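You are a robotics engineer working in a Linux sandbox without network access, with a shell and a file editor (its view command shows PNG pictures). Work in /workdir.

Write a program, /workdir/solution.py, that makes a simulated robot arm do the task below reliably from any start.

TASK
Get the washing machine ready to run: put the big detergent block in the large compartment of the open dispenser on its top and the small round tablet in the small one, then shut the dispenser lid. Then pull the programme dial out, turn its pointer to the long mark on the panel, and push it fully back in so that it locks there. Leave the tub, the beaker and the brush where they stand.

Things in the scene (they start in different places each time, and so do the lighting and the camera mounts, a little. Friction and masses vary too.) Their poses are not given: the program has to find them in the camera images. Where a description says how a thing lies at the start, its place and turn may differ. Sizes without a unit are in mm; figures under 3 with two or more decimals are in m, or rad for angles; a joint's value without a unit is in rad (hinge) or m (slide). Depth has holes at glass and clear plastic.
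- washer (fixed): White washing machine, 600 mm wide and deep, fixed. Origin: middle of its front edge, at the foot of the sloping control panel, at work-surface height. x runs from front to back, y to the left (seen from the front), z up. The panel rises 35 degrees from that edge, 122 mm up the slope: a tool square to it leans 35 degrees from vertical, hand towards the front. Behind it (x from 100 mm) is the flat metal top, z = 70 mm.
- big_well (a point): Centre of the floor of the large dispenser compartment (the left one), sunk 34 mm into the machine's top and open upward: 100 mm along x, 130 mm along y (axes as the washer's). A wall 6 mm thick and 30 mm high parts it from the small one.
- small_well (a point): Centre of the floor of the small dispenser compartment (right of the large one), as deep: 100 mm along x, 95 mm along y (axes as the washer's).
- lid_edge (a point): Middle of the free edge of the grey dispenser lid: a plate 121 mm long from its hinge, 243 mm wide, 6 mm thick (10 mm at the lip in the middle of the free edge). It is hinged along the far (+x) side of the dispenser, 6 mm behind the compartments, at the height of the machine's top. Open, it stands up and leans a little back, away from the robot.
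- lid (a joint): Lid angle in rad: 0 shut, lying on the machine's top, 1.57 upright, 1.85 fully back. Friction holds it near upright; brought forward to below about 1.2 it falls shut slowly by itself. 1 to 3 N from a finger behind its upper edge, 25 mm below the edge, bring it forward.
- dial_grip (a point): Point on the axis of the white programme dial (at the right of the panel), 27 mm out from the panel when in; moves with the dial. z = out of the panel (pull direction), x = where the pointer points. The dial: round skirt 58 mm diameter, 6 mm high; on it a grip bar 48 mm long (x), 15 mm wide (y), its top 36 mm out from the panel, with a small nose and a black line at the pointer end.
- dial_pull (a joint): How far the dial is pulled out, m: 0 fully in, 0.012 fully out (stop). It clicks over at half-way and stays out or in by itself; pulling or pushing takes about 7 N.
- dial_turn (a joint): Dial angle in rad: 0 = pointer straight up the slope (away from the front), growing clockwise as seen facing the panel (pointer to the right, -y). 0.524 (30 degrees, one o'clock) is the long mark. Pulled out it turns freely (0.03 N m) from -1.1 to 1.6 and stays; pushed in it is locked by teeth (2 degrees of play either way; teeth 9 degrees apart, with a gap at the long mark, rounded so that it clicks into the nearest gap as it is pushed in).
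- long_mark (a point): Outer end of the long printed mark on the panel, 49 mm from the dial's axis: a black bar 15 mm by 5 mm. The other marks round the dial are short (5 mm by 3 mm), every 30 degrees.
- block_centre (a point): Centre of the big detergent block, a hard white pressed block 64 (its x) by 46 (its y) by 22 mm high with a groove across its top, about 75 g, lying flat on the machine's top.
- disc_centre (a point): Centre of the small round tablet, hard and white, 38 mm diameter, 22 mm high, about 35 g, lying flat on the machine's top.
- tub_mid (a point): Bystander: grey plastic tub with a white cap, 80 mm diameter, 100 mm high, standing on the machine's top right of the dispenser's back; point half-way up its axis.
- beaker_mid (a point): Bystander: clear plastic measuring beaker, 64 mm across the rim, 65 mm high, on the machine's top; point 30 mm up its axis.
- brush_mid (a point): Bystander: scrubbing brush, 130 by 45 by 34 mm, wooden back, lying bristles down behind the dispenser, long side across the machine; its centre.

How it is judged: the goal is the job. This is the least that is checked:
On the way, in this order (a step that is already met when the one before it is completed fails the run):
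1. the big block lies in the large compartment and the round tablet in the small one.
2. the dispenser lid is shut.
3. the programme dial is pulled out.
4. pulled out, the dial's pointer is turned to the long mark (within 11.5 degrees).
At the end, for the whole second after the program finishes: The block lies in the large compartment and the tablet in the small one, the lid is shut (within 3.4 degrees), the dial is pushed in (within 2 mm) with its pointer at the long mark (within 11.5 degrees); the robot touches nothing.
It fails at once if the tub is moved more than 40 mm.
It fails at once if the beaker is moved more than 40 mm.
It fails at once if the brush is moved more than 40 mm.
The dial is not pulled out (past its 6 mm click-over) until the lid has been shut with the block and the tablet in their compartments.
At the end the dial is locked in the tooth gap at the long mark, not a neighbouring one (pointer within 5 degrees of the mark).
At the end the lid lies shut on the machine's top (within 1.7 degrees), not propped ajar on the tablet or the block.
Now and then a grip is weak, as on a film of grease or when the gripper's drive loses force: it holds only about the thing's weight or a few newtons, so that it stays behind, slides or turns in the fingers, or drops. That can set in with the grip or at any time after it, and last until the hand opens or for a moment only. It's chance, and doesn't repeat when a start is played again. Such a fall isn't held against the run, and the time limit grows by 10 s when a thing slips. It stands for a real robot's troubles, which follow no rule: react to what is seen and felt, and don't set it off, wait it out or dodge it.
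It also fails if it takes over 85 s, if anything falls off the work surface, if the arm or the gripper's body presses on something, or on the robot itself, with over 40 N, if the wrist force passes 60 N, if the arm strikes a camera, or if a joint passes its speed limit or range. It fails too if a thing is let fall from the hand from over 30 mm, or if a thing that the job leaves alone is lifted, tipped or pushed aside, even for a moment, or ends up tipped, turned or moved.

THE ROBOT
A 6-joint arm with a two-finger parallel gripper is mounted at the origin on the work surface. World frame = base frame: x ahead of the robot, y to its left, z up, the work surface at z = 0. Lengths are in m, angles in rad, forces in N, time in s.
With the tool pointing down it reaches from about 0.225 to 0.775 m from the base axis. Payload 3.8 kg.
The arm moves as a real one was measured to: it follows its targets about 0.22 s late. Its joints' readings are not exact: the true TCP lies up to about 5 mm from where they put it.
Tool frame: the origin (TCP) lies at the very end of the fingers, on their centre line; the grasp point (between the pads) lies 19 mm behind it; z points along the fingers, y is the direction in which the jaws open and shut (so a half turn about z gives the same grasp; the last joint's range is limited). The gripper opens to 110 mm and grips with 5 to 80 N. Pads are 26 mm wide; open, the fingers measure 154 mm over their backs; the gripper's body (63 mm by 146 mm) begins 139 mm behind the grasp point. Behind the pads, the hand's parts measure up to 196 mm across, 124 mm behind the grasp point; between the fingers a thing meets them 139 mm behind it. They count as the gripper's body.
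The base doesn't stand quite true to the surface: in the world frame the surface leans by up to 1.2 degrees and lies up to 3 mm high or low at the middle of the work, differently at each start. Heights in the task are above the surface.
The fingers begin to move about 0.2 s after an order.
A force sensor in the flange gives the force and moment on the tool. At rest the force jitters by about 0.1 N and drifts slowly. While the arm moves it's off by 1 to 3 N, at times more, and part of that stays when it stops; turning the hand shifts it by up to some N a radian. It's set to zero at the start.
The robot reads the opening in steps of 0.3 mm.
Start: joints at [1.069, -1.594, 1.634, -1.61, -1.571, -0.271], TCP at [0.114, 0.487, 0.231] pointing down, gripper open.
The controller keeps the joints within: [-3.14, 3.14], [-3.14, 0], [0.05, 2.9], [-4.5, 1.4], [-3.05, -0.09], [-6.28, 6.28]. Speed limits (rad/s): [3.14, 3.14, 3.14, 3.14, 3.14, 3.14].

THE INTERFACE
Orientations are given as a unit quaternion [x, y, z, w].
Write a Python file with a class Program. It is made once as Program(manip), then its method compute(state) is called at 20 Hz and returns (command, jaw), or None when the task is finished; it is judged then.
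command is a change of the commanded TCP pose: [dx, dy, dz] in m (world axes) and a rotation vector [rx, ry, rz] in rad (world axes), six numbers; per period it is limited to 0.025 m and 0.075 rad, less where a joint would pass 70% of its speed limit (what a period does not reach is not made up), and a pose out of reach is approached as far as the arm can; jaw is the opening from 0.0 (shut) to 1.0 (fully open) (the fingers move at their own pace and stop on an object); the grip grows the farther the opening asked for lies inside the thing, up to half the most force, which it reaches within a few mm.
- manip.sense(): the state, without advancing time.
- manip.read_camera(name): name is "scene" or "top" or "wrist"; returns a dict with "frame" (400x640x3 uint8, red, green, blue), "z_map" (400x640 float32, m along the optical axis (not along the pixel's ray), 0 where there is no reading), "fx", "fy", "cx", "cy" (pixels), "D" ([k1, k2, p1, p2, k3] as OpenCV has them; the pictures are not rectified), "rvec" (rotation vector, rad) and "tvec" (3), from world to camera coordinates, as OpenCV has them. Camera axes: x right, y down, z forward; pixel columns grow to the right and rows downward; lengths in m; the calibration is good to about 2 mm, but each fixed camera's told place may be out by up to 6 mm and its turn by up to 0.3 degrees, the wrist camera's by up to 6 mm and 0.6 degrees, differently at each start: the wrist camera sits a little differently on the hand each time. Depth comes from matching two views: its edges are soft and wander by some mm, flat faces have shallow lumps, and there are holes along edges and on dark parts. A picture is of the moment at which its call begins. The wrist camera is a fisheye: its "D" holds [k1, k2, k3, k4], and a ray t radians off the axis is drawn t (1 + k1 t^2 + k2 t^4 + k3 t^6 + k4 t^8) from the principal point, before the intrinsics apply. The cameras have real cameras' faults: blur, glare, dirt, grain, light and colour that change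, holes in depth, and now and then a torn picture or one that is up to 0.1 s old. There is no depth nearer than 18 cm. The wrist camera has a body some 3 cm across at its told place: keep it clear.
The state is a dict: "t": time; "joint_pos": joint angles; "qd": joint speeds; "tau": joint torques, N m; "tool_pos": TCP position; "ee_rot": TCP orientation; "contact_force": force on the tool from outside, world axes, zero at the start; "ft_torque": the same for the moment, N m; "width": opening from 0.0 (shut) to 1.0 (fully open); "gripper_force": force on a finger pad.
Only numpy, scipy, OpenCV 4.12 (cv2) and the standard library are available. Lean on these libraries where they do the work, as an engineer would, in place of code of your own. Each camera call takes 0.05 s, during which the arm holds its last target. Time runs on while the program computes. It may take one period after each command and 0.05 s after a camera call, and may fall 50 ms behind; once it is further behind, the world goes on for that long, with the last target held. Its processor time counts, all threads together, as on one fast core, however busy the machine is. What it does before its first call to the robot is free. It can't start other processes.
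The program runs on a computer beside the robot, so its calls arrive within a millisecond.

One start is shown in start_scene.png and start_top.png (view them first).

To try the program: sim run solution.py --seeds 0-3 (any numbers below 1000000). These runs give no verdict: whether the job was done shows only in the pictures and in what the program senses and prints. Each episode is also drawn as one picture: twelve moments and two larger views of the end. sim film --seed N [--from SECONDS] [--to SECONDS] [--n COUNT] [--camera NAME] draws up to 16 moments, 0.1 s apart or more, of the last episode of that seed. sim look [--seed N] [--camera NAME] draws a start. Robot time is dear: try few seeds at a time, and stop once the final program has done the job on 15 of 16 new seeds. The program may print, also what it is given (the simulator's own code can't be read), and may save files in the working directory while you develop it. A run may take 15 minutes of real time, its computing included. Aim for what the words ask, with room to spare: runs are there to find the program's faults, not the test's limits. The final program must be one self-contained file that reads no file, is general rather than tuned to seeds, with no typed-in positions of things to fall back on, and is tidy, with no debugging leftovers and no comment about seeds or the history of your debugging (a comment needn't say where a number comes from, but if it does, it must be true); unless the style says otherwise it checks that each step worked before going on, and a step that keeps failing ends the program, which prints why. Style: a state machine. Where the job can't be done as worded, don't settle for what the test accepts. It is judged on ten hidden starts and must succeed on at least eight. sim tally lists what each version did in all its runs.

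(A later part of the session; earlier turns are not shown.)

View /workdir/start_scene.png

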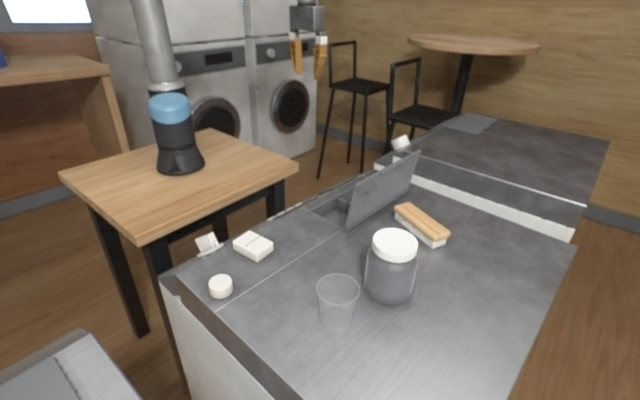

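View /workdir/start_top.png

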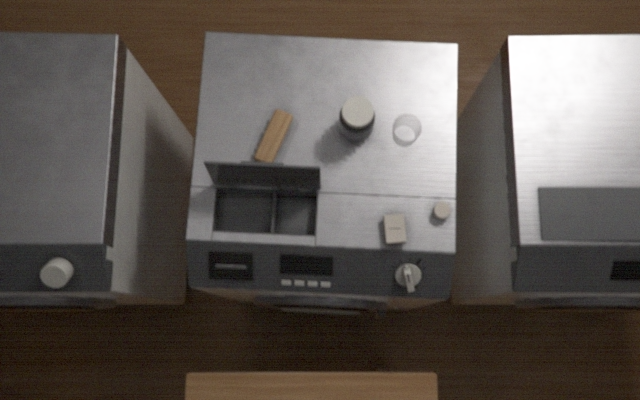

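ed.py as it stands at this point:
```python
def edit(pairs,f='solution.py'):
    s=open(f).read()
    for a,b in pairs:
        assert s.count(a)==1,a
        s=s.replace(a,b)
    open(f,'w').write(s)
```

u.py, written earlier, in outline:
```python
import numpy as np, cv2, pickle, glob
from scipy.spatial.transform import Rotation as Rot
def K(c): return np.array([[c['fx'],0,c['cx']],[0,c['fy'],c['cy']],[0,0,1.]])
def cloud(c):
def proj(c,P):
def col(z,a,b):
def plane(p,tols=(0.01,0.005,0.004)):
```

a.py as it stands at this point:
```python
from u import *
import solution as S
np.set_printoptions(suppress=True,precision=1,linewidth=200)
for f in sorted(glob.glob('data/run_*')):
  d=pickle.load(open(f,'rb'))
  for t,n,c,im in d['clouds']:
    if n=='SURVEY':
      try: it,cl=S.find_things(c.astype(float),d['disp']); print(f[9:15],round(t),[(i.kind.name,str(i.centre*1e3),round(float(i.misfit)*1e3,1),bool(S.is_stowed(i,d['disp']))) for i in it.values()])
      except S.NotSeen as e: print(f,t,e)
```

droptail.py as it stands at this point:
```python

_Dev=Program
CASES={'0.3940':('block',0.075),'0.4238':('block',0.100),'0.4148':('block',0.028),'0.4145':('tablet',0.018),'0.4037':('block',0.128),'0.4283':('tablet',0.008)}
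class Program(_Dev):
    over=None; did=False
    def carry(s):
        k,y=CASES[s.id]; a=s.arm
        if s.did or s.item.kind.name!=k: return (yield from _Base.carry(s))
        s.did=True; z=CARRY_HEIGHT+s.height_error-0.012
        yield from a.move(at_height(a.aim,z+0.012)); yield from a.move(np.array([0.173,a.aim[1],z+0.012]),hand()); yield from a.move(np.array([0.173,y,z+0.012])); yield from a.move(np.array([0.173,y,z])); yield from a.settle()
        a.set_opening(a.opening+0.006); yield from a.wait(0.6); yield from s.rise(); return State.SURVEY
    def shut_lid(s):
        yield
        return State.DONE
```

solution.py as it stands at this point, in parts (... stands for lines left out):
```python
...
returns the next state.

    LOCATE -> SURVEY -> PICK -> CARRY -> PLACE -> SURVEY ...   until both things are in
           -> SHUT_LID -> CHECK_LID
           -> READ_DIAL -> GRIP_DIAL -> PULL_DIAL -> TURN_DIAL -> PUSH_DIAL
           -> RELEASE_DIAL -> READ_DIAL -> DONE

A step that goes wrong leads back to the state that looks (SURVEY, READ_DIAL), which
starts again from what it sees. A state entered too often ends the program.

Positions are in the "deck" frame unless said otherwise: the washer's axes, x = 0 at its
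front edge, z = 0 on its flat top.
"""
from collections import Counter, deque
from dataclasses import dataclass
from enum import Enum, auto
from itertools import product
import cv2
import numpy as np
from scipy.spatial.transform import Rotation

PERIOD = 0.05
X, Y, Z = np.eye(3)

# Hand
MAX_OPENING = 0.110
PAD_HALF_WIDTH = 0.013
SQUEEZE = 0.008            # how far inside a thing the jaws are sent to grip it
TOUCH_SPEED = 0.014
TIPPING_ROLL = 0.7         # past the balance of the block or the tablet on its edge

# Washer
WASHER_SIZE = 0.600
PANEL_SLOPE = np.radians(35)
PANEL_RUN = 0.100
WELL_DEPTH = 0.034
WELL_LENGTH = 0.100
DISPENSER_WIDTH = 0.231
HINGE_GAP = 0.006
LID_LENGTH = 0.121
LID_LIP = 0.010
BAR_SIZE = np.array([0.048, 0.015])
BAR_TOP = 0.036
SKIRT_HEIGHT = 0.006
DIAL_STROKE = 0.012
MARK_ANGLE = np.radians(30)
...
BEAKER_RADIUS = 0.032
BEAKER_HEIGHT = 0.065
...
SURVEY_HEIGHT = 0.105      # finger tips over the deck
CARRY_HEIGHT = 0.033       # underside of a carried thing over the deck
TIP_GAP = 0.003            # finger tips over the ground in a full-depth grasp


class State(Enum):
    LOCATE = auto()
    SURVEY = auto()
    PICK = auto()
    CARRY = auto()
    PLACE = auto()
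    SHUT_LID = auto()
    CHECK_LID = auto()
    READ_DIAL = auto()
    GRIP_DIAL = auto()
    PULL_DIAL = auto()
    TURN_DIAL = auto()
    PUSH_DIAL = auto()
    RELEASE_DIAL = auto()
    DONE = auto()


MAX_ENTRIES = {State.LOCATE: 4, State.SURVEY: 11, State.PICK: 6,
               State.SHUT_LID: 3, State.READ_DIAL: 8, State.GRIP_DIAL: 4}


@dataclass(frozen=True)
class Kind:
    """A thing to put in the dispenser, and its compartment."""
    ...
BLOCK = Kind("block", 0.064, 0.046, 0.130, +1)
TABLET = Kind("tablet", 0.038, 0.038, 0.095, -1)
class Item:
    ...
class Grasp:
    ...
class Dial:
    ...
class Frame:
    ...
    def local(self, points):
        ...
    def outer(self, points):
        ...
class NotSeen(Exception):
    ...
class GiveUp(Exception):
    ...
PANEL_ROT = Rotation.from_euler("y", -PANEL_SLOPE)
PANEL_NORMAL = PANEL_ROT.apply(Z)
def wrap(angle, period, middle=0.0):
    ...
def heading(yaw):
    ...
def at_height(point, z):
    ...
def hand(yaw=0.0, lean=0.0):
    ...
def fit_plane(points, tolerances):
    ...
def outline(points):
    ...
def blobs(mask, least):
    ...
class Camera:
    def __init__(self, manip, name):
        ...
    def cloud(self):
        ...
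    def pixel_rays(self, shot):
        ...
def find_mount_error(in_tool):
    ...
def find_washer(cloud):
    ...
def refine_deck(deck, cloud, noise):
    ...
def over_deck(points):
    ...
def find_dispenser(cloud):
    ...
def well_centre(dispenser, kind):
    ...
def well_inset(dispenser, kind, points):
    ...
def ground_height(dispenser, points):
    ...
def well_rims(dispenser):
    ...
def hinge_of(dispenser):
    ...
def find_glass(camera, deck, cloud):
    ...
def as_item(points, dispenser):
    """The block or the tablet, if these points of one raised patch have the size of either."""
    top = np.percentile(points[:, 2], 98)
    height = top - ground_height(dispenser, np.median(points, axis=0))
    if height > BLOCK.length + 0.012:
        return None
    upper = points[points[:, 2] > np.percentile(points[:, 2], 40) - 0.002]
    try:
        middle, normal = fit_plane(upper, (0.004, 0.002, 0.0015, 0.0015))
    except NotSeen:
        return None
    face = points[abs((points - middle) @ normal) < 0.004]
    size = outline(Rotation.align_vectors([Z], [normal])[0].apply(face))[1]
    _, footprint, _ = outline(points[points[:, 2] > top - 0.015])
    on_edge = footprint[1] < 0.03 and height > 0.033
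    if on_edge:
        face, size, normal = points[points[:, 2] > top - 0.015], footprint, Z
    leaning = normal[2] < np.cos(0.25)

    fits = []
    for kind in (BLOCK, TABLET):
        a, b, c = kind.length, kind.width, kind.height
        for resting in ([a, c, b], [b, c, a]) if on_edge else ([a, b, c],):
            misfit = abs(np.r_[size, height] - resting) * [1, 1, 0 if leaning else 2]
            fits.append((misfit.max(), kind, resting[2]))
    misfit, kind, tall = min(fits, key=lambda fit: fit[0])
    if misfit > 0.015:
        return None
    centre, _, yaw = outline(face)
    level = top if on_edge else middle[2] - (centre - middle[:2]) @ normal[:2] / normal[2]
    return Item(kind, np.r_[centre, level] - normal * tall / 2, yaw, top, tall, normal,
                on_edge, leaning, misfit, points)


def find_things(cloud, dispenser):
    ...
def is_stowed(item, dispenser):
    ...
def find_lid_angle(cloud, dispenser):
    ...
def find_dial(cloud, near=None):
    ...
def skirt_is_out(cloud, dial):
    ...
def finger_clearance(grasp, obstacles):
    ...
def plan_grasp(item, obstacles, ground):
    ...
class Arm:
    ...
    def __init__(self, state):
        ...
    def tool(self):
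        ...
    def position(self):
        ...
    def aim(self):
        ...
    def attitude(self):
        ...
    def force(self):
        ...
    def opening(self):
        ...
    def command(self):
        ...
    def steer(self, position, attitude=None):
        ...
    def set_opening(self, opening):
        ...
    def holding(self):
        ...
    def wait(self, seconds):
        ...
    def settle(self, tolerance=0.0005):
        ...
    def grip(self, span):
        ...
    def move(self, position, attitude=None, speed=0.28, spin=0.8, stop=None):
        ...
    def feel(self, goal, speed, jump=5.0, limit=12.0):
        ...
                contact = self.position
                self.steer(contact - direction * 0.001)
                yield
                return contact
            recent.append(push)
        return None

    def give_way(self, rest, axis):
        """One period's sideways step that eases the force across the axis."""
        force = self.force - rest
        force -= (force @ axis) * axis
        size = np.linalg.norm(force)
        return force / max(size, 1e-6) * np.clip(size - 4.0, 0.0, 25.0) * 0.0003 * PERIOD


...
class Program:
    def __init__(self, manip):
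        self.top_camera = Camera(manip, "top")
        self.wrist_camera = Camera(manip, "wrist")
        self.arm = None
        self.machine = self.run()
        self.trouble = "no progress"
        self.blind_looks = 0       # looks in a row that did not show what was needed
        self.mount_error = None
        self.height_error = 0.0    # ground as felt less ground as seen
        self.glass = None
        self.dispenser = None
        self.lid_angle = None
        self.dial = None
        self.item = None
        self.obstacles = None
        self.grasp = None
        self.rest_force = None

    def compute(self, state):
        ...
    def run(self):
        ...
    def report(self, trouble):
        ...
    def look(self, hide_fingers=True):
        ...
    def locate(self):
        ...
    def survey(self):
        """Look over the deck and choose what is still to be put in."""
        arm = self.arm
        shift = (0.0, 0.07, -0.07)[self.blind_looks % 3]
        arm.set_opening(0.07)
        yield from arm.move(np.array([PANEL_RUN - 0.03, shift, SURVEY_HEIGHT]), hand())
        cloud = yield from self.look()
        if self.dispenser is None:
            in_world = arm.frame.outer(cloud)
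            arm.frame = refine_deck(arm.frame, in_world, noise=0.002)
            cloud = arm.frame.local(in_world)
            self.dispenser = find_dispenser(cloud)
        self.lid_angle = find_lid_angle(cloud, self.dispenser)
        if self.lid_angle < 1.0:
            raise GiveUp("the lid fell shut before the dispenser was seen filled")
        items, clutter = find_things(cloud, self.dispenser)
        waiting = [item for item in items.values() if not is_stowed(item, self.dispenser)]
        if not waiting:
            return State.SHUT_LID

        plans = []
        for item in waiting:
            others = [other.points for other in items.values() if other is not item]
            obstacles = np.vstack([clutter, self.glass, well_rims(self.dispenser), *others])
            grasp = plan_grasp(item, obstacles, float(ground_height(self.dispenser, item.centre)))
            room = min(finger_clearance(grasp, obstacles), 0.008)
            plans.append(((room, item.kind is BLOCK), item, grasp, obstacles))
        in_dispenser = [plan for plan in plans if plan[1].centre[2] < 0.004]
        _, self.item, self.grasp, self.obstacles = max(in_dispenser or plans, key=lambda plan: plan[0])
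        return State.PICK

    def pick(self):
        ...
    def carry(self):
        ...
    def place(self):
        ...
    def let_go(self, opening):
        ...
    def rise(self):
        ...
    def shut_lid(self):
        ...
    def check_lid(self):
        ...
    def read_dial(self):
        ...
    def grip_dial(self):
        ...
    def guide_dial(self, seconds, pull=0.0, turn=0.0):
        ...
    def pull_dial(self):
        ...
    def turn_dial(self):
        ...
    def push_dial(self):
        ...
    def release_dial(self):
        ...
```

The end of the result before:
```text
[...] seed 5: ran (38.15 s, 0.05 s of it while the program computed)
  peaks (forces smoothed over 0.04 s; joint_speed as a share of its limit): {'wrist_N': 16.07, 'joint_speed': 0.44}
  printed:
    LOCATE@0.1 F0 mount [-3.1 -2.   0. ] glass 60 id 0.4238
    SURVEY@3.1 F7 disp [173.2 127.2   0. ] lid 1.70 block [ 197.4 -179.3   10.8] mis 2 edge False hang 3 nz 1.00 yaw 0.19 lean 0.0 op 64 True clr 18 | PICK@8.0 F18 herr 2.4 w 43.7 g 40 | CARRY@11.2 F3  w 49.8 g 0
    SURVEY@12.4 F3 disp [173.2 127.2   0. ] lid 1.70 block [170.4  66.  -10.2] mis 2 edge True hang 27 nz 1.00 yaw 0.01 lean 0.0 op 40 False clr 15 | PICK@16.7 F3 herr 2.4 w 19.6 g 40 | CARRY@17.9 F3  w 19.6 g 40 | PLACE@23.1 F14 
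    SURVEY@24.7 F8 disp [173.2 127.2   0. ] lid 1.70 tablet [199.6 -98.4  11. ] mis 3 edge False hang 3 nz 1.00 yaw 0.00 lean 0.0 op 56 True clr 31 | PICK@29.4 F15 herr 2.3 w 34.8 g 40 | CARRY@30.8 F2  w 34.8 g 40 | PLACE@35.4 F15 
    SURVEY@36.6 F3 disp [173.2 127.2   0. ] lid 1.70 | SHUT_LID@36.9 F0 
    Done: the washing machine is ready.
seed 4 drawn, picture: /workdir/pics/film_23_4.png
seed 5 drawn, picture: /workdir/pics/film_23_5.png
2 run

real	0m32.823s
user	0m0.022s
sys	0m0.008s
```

```bash
cd /workdir; python3 - <<'E'
import pickle,numpy as np
d=pickle.load(open('data/run_0.3940.pkl','rb'))
for l in d['log']:
    if 16.9<l['t']<17.35: print(round(l['t'],2),(l['pos']*1e3).round(1),l['f'].round(1),l['ft_torque'].round(2),round(l['gripper_force'],1))
from ed import edit
edit([("    PICK = auto()\n","    DRAG_CLEAR = auto()\n    PICK = auto()\n"),
("State.PICK: 6,","State.DRAG_CLEAR: 2, State.PICK: 6,"),
("        self.obstacles = None\n",""),
("""            plans.append(((room, item.kind is BLOCK), item, grasp, obstacles))
        in_dispenser = [plan for plan in plans if plan[1].centre[2] < 0.004]
        _, self.item, self.grasp, self.obstacles = max(in_dispenser or plans, key=lambda plan: plan[0])
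        return State.PICK
""",'''            plans.append(((item.centre[2] < 0.004, room, item.kind is BLOCK), item, grasp))
        # First whatever fell into the dispenser, then the one with more room round it.
        (_, room, _), self.item, self.grasp = max(plans, key=lambda plan: plan[0])
        if room < 0.002 and self.item.top < -0.004:
            return State.DRAG_CLEAR
        return State.PICK

    def drag_clear(self):
        """Press on a thing that lies against a wall of the wrong compartment; slide it to the middle."""
        arm, item = self.arm, self.item
        self.report(f"the {item.kind.name} lies against a wall of the wrong compartment")
        arm.set_opening(0.0)
        yield from arm.move(at_height(item.centre, 0.05), hand())
        yield from arm.move(at_height(item.centre, 0.004 + self.height_error))
        contact = yield from arm.feel(item.centre + self.height_error * Z, TOUCH_SPEED)
        if contact is not None:
            middle = well_centre(self.dispenser, TABLET if item.kind is BLOCK else BLOCK)
            yield from arm.drag(contact, middle)
        yield from self.rise()
        return State.SURVEY
'''),
("    def give_way(",'''    def drag(self, contact, goal, pressure=8.0, speed=0.02):
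        """From just over a touched point, press down with this force and slide level to the goal."""
        yield from self.wait(0.4)
        rest = self.force
        way = at_height(goal - contact, 0.0)
        steps = int(np.linalg.norm(way) / (speed * PERIOD)) + 1
        self.steer(contact)
        for share in [0.0] * 8 + [1 / steps] * steps + [0.0] * 6:
            excess = (self.force - rest)[2] - pressure
            self.steer(self.aim + share * way + excess * 0.00012 * PERIOD * Z)
            yield

    def give_way('''),
("""A step that goes wrong leads back to the state that looks (SURVEY, READ_DIAL), which
starts again from what it sees. A state entered too often ends the program.""","""A step that goes wrong leads back to the state that looks (SURVEY, READ_DIAL), which
starts again from what it sees; DRAG_CLEAR frees a thing that fell where the fingers do
not fit round it. A state entered too often ends the program."""),
])
E
sed -i "s/'0.4037':('block',0.128)/'0.4037':('block',0.108)/; s/'0.4283':('tablet',0.008)/'0.4283':('block',0.012)/" droptail.py
cat solution.py devtail.py droptail.py > drop.py; time sim run drop.py --seeds 2-4
```

```text
16.95 [168.4  81.6  -7.1] [ 1.8 -1.   2.2] [-0.02 -0.12  0.02] 0.9
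17.0 [168.7  81.6  -7.7] [ 2.3 -0.8  3. ] [ 0.03 -0.34  0.01] 1.4
17.05 [168.9  81.6  -8.2] [ 3.9 -0.3  3.9] [ 0.07 -0.58 -0.  ] 2.0
17.1 [169.1  81.6  -8.8] [ 4.3 -0.7  4.8] [ 0.11 -0.81 -0.01] 2.5
17.15 [169.4  81.5  -9.3] [ 3.9 -0.9  7.7] [ 0.09 -0.69 -0.01] 4.0
17.2 [169.7  81.5  -9.7] [ 6.3 -1.2  8. ] [ 0.14 -1.38 -0.01] 4.1
17.25 [169.9  81.5 -10. ] [ 7.1 -1.6  7.4] [ 0.19 -1.48 -0.01] 4.3
17.3 [169.9  81.5  -9.6] [ 7.2 -0.8  1.1] [ 0.2  -1.7  -0.01] 2.7
seed 2: stopped at 3.40 s: the program stopped with an error, or used up its computing time (3.4 s)
  peaks (forces smoothed over 0.04 s; joint_speed as a share of its limit): {'wrist_N': 0.87, 'joint_speed': 0.38}
  printed:
    Traceback (most recent call last):
      File "/workdir/drop.py", line 932, in compute
        r=_Base.compute(s,st); a=s.arm
      File "/workdir/drop.py", line 627, in compute
        next(self.machine)
        ~~~~^^^^^^^^^^^^^^
      File "/workdir/drop.py", line 640, in run
        state = yield from getattr(self, state.name.lower())()
                ^^^^^^^^^^^^^^^^^^^^^^^^^^^^^^^^^^^^^^^^^^^^^^
      File "/workdir/drop.py", line 922, in g
        if r is not State.SHUT_LID: g_=s.grasp; it=s.item; x+=f" {it.kind.name} {it.centre*1e3} mis {it.misfit*1e3:.0f} edge {it.on_edge} hang {g_.hang*1e3:.0f} nz {it.normal[2]:.2f} yaw {g_.yaw:.2f} lean {g_.lean} op {g_.opening*1e3:.0f} {g_.to_ground} clr {finger_clearance(g_,s.obstacles)*1e3:.0f}"
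                                                                                                                                                                                                                                                                                       ^^^^^^^^^^^
    AttributeError: 'Program' object has no attribute 'obstacles'
    LOCATE@0.1 F0 mount [ 5.6 -1.6  0. ] glass 60 id 0.4037
seed 3: stopped at 3.30 s: the program stopped with an error, or used up its computing time (3.3 s, 0.05 s of it while the program computed)
  peaks (forces smoothed over 0.04 s; joint_speed as a share of its limit): {'wrist_N': 0.92, 'joint_speed': 0.35}
  printed:
    Traceback (most recent call last):
      File "/workdir/drop.py", line 932, in compute
        r=_Base.compute(s,st); a=s.arm
      File "/workdir/drop.py", line 627, in compute
        next(self.machine)
        ~~~~^^^^^^^^^^^^^^
      File "/workdir/drop.py", line 640, in run
        state = yield from getattr(self, state.name.lower())()
                ^^^^^^^^^^^^^^^^^^^^^^^^^^^^^^^^^^^^^^^^^^^^^^
      File "/workdir/drop.py", line 922, in g
        if r is not State.SHUT_LID: g_=s.grasp; it=s.item; x+=f" {it.kind.name} {it.centre*1e3} mis {it.misfit*1e3:.0f} edge {it.on_edge} hang {g_.hang*1e3:.0f} nz {it.normal[2]:.2f} yaw {g_.yaw:.2f} lean {g_.lean} op {g_.opening*1e3:.0f} {g_.to_ground} clr {finger_clearance(g_,s.obstacles)*1e3:.0f}"
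                                                                                                                                                                                                                                                                                       ^^^^^^^^^^^
    AttributeError: 'Program' object has no attribute 'obstacles'
    LOCATE@0.1 F0 mount [ 1.4 -0.5  0. ] glass 60 id 0.4283
seed 4: stopped at 3.05 s: the program stopped with an error, or used up its computing time (3.05 s)
  peaks (forces smoothed over 0.04 s; joint_speed as a share of its limit): {'wrist_N': 1.0, 'joint_speed': 0.33}
  printed:
    Traceback (most recent call last):
      File "/workdir/drop.py", line 932, in compute
        r=_Base.compute(s,st); a=s.arm
      File "/workdir/drop.py", line 627, in compute
        next(self.machine)
        ~~~~^^^^^^^^^^^^^^
      File "/workdir/drop.py", line 640, in run
        state = yield from getattr(self, state.name.lower())()
                ^^^^^^^^^^^^^^^^^^^^^^^^^^^^^^^^^^^^^^^^^^^^^^
      File "/workdir/drop.py", line 922, in g
        if r is not State.SHUT_LID: g_=s.grasp; it=s.item; x+=f" {it.kind.name} {it.centre*1e3} mis {it.misfit*1e3:.0f} edge {it.on_edge} hang {g_.hang*1e3:.0f} nz {it.normal[2]:.2f} yaw {g_.yaw:.2f} lean {g_.lean} op {g_.opening*1e3:.0f} {g_.to_ground} clr {finger_clearance(g_,s.obstacles)*1e3:.0f}"
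                                                                                                                                                                                                                                                                                       ^^^^^^^^^^^
    AttributeError: 'Program' object has no attribute 'obstacles'
    LOCATE@0.1 F0 mount [-0.4 -0.7  0. ] glass 60 id 0.3940
seed 2 drawn, picture: /workdir/pics/film_26_2.png
seed 3 drawn, picture: /workdir/pics/film_26_3.png
seed 4 drawn, picture: /workdir/pics/film_26_4.png
3 run

real	0m5.405s
user	0m0.011s
sys	0m0.014s
```

```bash
cd /workdir; sed -i 's/ clr {finger_clearance(g_,s.obstacles)\*1e3:.0f}//' devtail.py
cat solution.py devtail.py droptail.py > drop.py; time sim run drop.py --seeds 2-4
```

```text
seed 2: ran (39.45 s)
  peaks (forces smoothed over 0.04 s; joint_speed as a share of its limit): {'wrist_N': 20.92, 'joint_speed': 0.45}
  printed:
    LOCATE@0.1 F0 mount [ 5.6 -1.6  0. ] glass 60 id 0.4037
    SURVEY@3.2 F4 disp [173.2 132.2   0. ] lid 1.75 block [ 155.9 -170.9   10.8] mis 2 edge False hang 3 nz 1.00 yaw -0.31 lean 0.0 op 64 True | PICK@8.1 F18 herr 0.9 w 43.7 g 40 | CARRY@11.4 F3  w 49.8 g 0
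    SURVEY@12.7 F3 disp [173.2 132.2   0. ] lid 1.75 block [165.7  79.  -10.2] mis 2 edge True hang 37 nz 1.00 yaw 0.24 lean 0.0 op 28 False | PICK@16.4 F2 herr 0.9 w 18.9 g 19 | CARRY@17.9 F4  w 18.9 g 19 | PLACE@23.6 F17 
    SURVEY@25.1 F4 disp [173.2 132.2   0. ] lid 1.75 tablet [ 164.2 -253.1   10.8] mis 3 edge False hang 3 nz 1.00 yaw 0.00 lean 0.0 op 56 True | PICK@30.2 F9 herr 0.7 w 33.0 g 40 | CARRY@32.2 F3  w 33.0 g 40 | PLACE@36.7 F22 
    SURVEY@38.0 F3 disp [173.2 132.2   0. ] lid 1.75 | SHUT_LID@38.1 F0 
    Done: the washing machine is ready.
seed 3: ran (46.7 s, 0.05 s of it while the program computed)
  peaks (forces smoothed over 0.04 s; joint_speed as a share of its limit): {'wrist_N': 18.51, 'joint_speed': 0.51}
  printed:
    LOCATE@0.1 F0 mount [ 1.4 -0.5  0. ] glass 60 id 0.4283
    SURVEY@3.1 F4 disp [173.1 120.9   0. ] lid 1.66 block [ 186.7 -122.9   10.9] mis 2 edge False hang 3 nz 1.00 yaw 0.21 lean 0.0 op 64 True | PICK@8.1 F17 herr -0.5 w 43.7 g 40 | CARRY@10.9 F3  w 49.8 g 0
    12.1 s: the block lies against a wall of the wrong compartment
    SURVEY@12.1 F3 disp [173.1 120.9   0. ] lid 1.66 block [176.5  70.9 -23.2] mis 2 edge False hang 13 nz 1.00 yaw 0.00 lean 0.0 op 52 False | DRAG_CLEAR@17.6 F16 
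    SURVEY@18.9 F3 disp [173.1 120.9   0. ] lid 1.66 block [173.6  53.2 -23.3] mis 2 edge False hang 13 nz 1.00 yaw -0.00 lean 0.0 op 52 False | PICK@23.5 F4 herr -0.5 w 43.1 g 40 | CARRY@24.6 F4  w 43.1 g 40 | PLACE@29.1 F16 
    SURVEY@30.6 F3 disp [173.1 120.9   0. ] lid 1.65 tablet [ 166.8 -269.    10.9] mis 4 edge False hang 3 nz 1.00 yaw 1.05 lean 0.0 op 56 True | PICK@36.0 F16 herr 0.6 w 34.8 g 40 | CARRY@39.4 F4  w 34.8 g 40 | PLACE@44.0 F20 
    SURVEY@45.2 F4 disp [173.1 120.9   0. ] lid 1.66 | SHUT_LID@45.4 F0 
    Done: the washing machine is ready.
seed 4: ran (44.31 s, 0.11 s of it while the program computed)
  peaks (forces smoothed over 0.04 s; joint_speed as a share of its limit): {'wrist_N': 22.0, 'joint_speed': 0.4}
  printed:
    LOCATE@0.1 F0 mount [-0.4 -0.7  0. ] glass 60 id 0.3940
    SURVEY@3.0 F7 disp [172.9 130.    0. ] lid 1.69 block [184.3 -74.4  10.7] mis 2 edge False hang 3 nz 1.00 yaw 0.74 lean 0.0 op 64 True | PICK@7.9 F17 herr 4.3 w 43.7 g 40 | CARRY@11.4 F5  w 49.8 g 0
    12.6 s: the block lies against a wall of the wrong compartment
    SURVEY@12.6 F4 disp [172.9 130.    0. ] lid 1.69 block [163.6  72.  -23.2] mis 2 edge False hang 13 nz 1.00 yaw -0.10 lean 0.0 op 52 False | DRAG_CLEAR@17.9 F15 
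    SURVEY@19.1 F4 disp [172.9 130.    0. ] lid 1.69 block [173.   62.7 -23.1] mis 2 edge False hang 13 nz 1.00 yaw -0.11 lean 0.0 op 52 False | PICK@23.4 F4 herr 4.3 w 43.1 g 40 | CARRY@24.6 F4  w 43.1 g 40 | PLACE@29.2 F22 
    SURVEY@30.6 F3 disp [172.9 130.    0. ] lid 1.69 tablet [ 189.2 -171.    10.8] mis 4 edge False hang 3 nz 1.00 yaw 0.00 lean 0.0 op 56 True | PICK@35.2 F17 herr 4.8 w 34.8 g 40 | CARRY@36.9 F2  w 34.8 g 40 | PLACE@41.6 F24 
    SURVEY@42.8 F3 disp [172.9 130.    0. ] lid 1.69 | SHUT_LID@43.0 F0 
    Done: the washing machine is ready.
seed 2 drawn, picture: /workdir/pics/film_29_2.png
seed 3 drawn, picture: /workdir/pics/film_29_3.png
seed 4 drawn, picture: /workdir/pics/film_29_4.png
3 run

real	0m33.475s
user	0m0.022s
sys	0m0.004s
```

```bash
cd /workdir; cat > a.py <<'E'
from u import *
import solution as S
np.set_printoptions(suppress=True,precision=0,linewidth=200)
for f in ['0.4283','0.4037']:
  d=pickle.load(open(f'data/run_{f}.pkl','rb'))
  for t,n,c,im in d['clouds'][1:]:
    c=c.astype(float); raised=S.over_deck(c)&(c[...,2]-S.ground_height(d['disp'],c)>0.008)
    print(f,round(t),[(int(m.sum()),str(c[m].min(0)*1e3),str(c[m].max(0)*1e3)) for m in S.blobs(raised,60) if c[m][:,1].min()<-0.15])
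  class M:
    i=2
    def read_camera(s,n): s.i+=1; return d['first'][s.i][1]
  cam=S.Camera(M(),'top'); c=cam.cloud(); deck=S.refine_deck(S.find_washer(c),c,0.004); g=S.find_glass(cam,deck,c); print(g.reshape(-1,60,3).mean(1)*1e3)
E
python3 a.py
```

```text
0.4283 12 [(403, '[ 148. -296.    8.]', '[ 184. -251.   24.]')]
0.4283 19 [(398, '[ 149. -295.    9.]', '[ 186. -251.   24.]')]
0.4283 31 [(406, '[ 149. -294.    8.]', '[ 187. -251.   23.]')]
0.4283 45 []
[[ 323. -225.   65.]]
0.4037 13 [(429, '[ 146. -284.    8.]', '[ 182. -235.   23.]')]
0.4037 25 [(422, '[ 146. -278.    8.]', '[ 182. -235.   23.]')]
0.4037 38 []
[[ 300. -198.   65.]]
```

```bash
cd /workdir; python3 - <<'E'
from ed import edit
edit([("SQUEEZE = 0.008 ","SQUEEZE = 0.012 "),
("    return Item(kind, np.r_[centre, level]","    normal = normal if leaning else Z\n    return Item(kind, np.r_[centre, level]")])
E
cat solution.py devtail.py > dev.py; time sim run dev.py --seeds 10-15
```

```text
seed 10: ran (49.56 s, 0.11 s of it while the program computed)
  peaks (forces smoothed over 0.04 s; joint_speed as a share of its limit): {'wrist_N': 29.15, 'joint_speed': 0.58}
  printed:
    LOCATE@0.1 F0 mount [4.2 3.8 0. ] glass 60 id 0.3939
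    SURVEY@3.0 F4 disp [173.2 121.6   0. ] lid 1.67 block [166.4 -84.6  10.7] mis 2 edge False hang 3 nz 1.00 yaw 0.62 lean 0.0 op 64 True | PICK@7.8 F20 herr 3.7 w 43.7 g 40 | CARRY@10.2 F3  w 43.7 g 40 | PLACE@14.9 F24 
    SURVEY@16.4 F3 disp [173.2 121.6   0. ] lid 1.67 tablet [ 137.4 -232.8   10.8] mis 4 edge False hang 3 nz 1.00 yaw 0.00 lean 0.0 op 56 True | PICK@21.1 F22 herr 4.5 w 34.8 g 40 | CARRY@23.1 F2  w 34.8 g 40 | PLACE@27.9 F27 
    SURVEY@29.1 F3 disp [173.2 121.6   0. ] lid 1.67 | SHUT_LID@33.5 F3  | CHECK_LID@34.8 F3 -0.05
    READ_DIAL@36.6 F3 [  51.4 -207.3  -32.7] -40.8 pull -0.1 | GRIP_DIAL@39.8 F17  w 12.8 g 40 | PULL_DIAL@41.4 F25  w 12.8 g 40 | TURN_DIAL@44.1 F12  w 12.8 g 40 | PUSH_DIAL@46.0 F21  w 12.8 g 40 | RELEASE_DIAL@46.8 F35 
    READ_DIAL@48.0 F3 [  51.2 -206.7  -32.8] 30.3 pull -0.3
    Done: the washing machine is ready.
seed 11: ran (49.71 s, 0.11 s of it while the program computed)
  peaks (forces smoothed over 0.04 s; joint_speed as a share of its limit): {'wrist_N': 36.2, 'joint_speed': 0.48}
  printed:
    LOCATE@0.1 F0 mount [ 5.8 -2.6  0. ] glass 60 id 0.4066
    SURVEY@3.2 F3 disp [173.6 128.6   0. ] lid 1.77 block [ 191.8 -146.4   10.8] mis 2 edge False hang 3 nz 1.00 yaw -0.50 lean 0.0 op 64 True | PICK@8.0 F14 herr 2.8 w 43.7 g 40 | CARRY@10.7 F3  w 43.7 g 40 | PLACE@15.1 F22 
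    SURVEY@16.5 F3 disp [173.6 128.6   0. ] lid 1.77 tablet [ 151.  -214.5   10.6] mis 4 edge False hang 3 nz 1.00 yaw 0.00 lean 0.0 op 56 True | PICK@21.4 F17 herr 2.1 w 36.4 g 4 | CARRY@23.3 F3  w 36.4 g 4 | PLACE@27.9 F10 
    SURVEY@29.2 F2 disp [173.6 128.6   0. ] lid 1.77 | SHUT_LID@33.9 F3  | CHECK_LID@35.2 F3 -0.04
    READ_DIAL@37.0 F6 [  52.  -199.5  -35. ] -22.8 pull -0.0 | GRIP_DIAL@39.8 F14  w 12.5 g 40 | PULL_DIAL@41.9 F21  w 12.5 g 40 | TURN_DIAL@44.3 F3  w 12.5 g 40 | PUSH_DIAL@46.1 F24  w 12.5 g 40 | RELEASE_DIAL@47.0 F38 
    READ_DIAL@48.3 F3 [  52.  -199.4  -35. ] 29.2 pull -0.1
    Done: the washing machine is ready.
seed 12: ran (50.65 s, 0.05 s of it while the program computed)
  peaks (forces smoothed over 0.04 s; joint_speed as a share of its limit): {'wrist_N': 26.68, 'joint_speed': 0.45}
  printed:
    LOCATE@0.1 F0 mount [-0.4  0.1  0. ] glass 60 id 0.4377
    SURVEY@3.4 F4 disp [173.4 125.6   0. ] lid 1.75 block [ 164.3 -129.2   10.7] mis 2 edge False hang 3 nz 1.00 yaw -0.12 lean 0.0 op 64 True | PICK@8.4 F16 herr -2.7 w 43.7 g 40 | CARRY@10.4 F2  w 43.7 g 40 | PLACE@15.2 F22 
    SURVEY@16.6 F4 disp [173.4 125.6   0. ] lid 1.74 tablet [ 133.9 -230.3   10.8] mis 4 edge False hang 3 nz 1.00 yaw 0.00 lean 0.0 op 56 True | PICK@21.9 F15 herr -2.0 w 36.4 g 4 | CARRY@23.9 F3  w 36.4 g 4 | PLACE@28.8 F8 
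    SURVEY@30.1 F3 disp [173.4 125.6   0. ] lid 1.75 | SHUT_LID@34.6 F3  | CHECK_LID@36.0 F2 -0.07
    READ_DIAL@37.7 F3 [  48.3 -203.6  -33.2] -39.6 pull -0.2 | GRIP_DIAL@40.9 F9  w 12.2 g 40 | PULL_DIAL@42.5 F16  w 12.2 g 40 | TURN_DIAL@45.2 F14  w 12.2 g 40 | PUSH_DIAL@47.0 F21  w 12.2 g 40 | RELEASE_DIAL@47.9 F28 
    READ_DIAL@49.2 F2 [  48.2 -203.1  -33.2] 30.6 pull -0.2
    Done: the washing machine is ready.
seed 13: ran (49.75 s, 0.05 s of it while the program computed)
  peaks (forces smoothed over 0.04 s; joint_speed as a share of its limit): {'wrist_N': 26.99, 'joint_speed': 0.48}
  printed:
    LOCATE@0.1 F0 mount [ 1.2 -3.9  0. ] glass 60 id 0.4465
    SURVEY@3.1 F7 disp [173.1 124.2   0. ] lid 1.73 block [ 148.4 -159.5   10.7] mis 2 edge False hang 3 nz 1.00 yaw 0.21 lean 0.0 op 64 True | PICK@8.2 F19 herr -3.3 w 43.7 g 40 | CARRY@10.7 F3  w 43.7 g 40 | PLACE@15.1 F19 
    SURVEY@16.5 F4 disp [173.1 124.2   0. ] lid 1.73 tablet [ 178.3 -263.7   11. ] mis 6 edge False hang 3 nz 1.00 yaw 0.00 lean 0.0 op 56 True | PICK@22.0 F15 herr -3.5 w 34.8 g 40 | CARRY@24.0 F2  w 34.8 g 40 | PLACE@28.4 F23 
    SURVEY@29.7 F3 disp [173.1 124.2   0. ] lid 1.73 | SHUT_LID@34.2 F5  | CHECK_LID@35.5 F2 -0.10
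    READ_DIAL@37.3 F6 [  47.5 -203.3  -34.9] -25.3 pull -0.1 | GRIP_DIAL@40.2 F15  w 12.8 g 40 | PULL_DIAL@42.0 F22  w 12.8 g 40 | TURN_DIAL@44.4 F17  w 12.8 g 40 | PUSH_DIAL@46.1 F21  w 12.8 g 40 | RELEASE_DIAL@47.0 F32 
    READ_DIAL@48.3 F3 [  47.5 -203.   -34.9] 29.1 pull -0.1
    Done: the washing machine is ready.
seed 14: ran (50.05 s, 0.05 s of it while the program computed)
  peaks (forces smoothed over 0.04 s; joint_speed as a share of its limit): {'wrist_N': 20.21, 'joint_speed': 0.48}
  printed:
    LOCATE@0.1 F0 mount [ 3.9 -1.5  0. ] glass 60 id 0.4321
    SURVEY@3.2 F3 disp [173.2 125.4   0. ] lid 1.62 block [ 219.8 -104.8   10.7] mis 2 edge False hang 3 nz 1.00 yaw 0.51 lean 0.0 op 64 True | PICK@8.1 F13 herr 0.1 w 43.7 g 40 | CARRY@10.7 F2  w 43.7 g 40 | PLACE@15.4 F14 
    SURVEY@16.8 F4 disp [173.2 125.4   0. ] lid 1.62 tablet [ 136.3 -206.8   10.7] mis 2 edge False hang 3 nz 1.00 yaw 0.00 lean 0.0 op 56 True | PICK@21.8 F19 herr 0.3 w 34.8 g 40 | CARRY@23.8 F2  w 34.8 g 40 | PLACE@28.4 F20 
    SURVEY@29.7 F3 disp [173.2 125.4   0. ] lid 1.62 | SHUT_LID@34.0 F3  | CHECK_LID@35.4 F2 0.02
    READ_DIAL@37.1 F3 [  48.9 -202.1  -32.8] -40.9 pull -0.1 | GRIP_DIAL@40.3 F11  w 12.8 g 40 | PULL_DIAL@41.8 F18  w 12.8 g 40 | TURN_DIAL@44.6 F17  w 12.8 g 40 | PUSH_DIAL@46.4 F16  w 12.8 g 40 | RELEASE_DIAL@47.2 F29 
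    READ_DIAL@48.5 F1 [  48.8 -202.1  -32.8] 29.7 pull -0.1
    Done: the washing machine is ready.
seed 15: ran (50.15 s)
  peaks (forces smoothed over 0.04 s; joint_speed as a share of its limit): {'wrist_N': 28.34, 'joint_speed': 0.52}
  printed:
    LOCATE@0.1 F0 mount [1.3 5.2 0. ] glass 60 id 0.4253
    SURVEY@3.0 F5 disp [173.2 121.4   0. ] lid 1.76 block [ 209.1 -190.4   10.7] mis 1 edge False hang 3 nz 1.00 yaw -0.21 lean 0.0 op 64 True | PICK@8.1 F15 herr -0.0 w 43.7 g 40 | CARRY@10.7 F2  w 43.7 g 40 | PLACE@15.4 F18 
    SURVEY@16.8 F4 disp [173.2 121.4   0. ] lid 1.76 tablet [ 149.  -261.4   10.7] mis 3 edge False hang 3 nz 1.00 yaw 0.00 lean 0.0 op 56 True | PICK@22.1 F17 herr -0.7 w 34.8 g 40 | CARRY@24.1 F2  w 34.8 g 40 | PLACE@28.7 F20 
    SURVEY@29.9 F3 disp [173.2 121.4   0. ] lid 1.76 | SHUT_LID@34.5 F4  | CHECK_LID@35.9 F4 -0.02
    READ_DIAL@37.6 F3 [  48.5 -207.2  -34.9] -33.4 pull 0.0 | GRIP_DIAL@40.7 F6  w 12.8 g 40 | PULL_DIAL@42.1 F13  w 12.8 g 40 | TURN_DIAL@44.8 F9  w 12.8 g 40 | PUSH_DIAL@46.5 F18  w 12.8 g 40 | RELEASE_DIAL@47.4 F36 
    READ_DIAL@48.7 F2 [  48.7 -206.9  -34.8] 30.6 pull -0.0
    Done: the washing machine is ready.
seed 10 drawn, picture: /workdir/pics/film_35_10.png
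seed 11 drawn, picture: /workdir/pics/film_35_11.png
seed 12 drawn, picture: /workdir/pics/film_35_12.png
seed 13 drawn, picture: /workdir/pics/film_35_13.png
seed 14 drawn, picture: /workdir/pics/film_35_14.png
seed 15 drawn, picture: /workdir/pics/film_35_15.png
6 run

real	1m26.017s
user	0m0.020s
sys	0m0.009s
```

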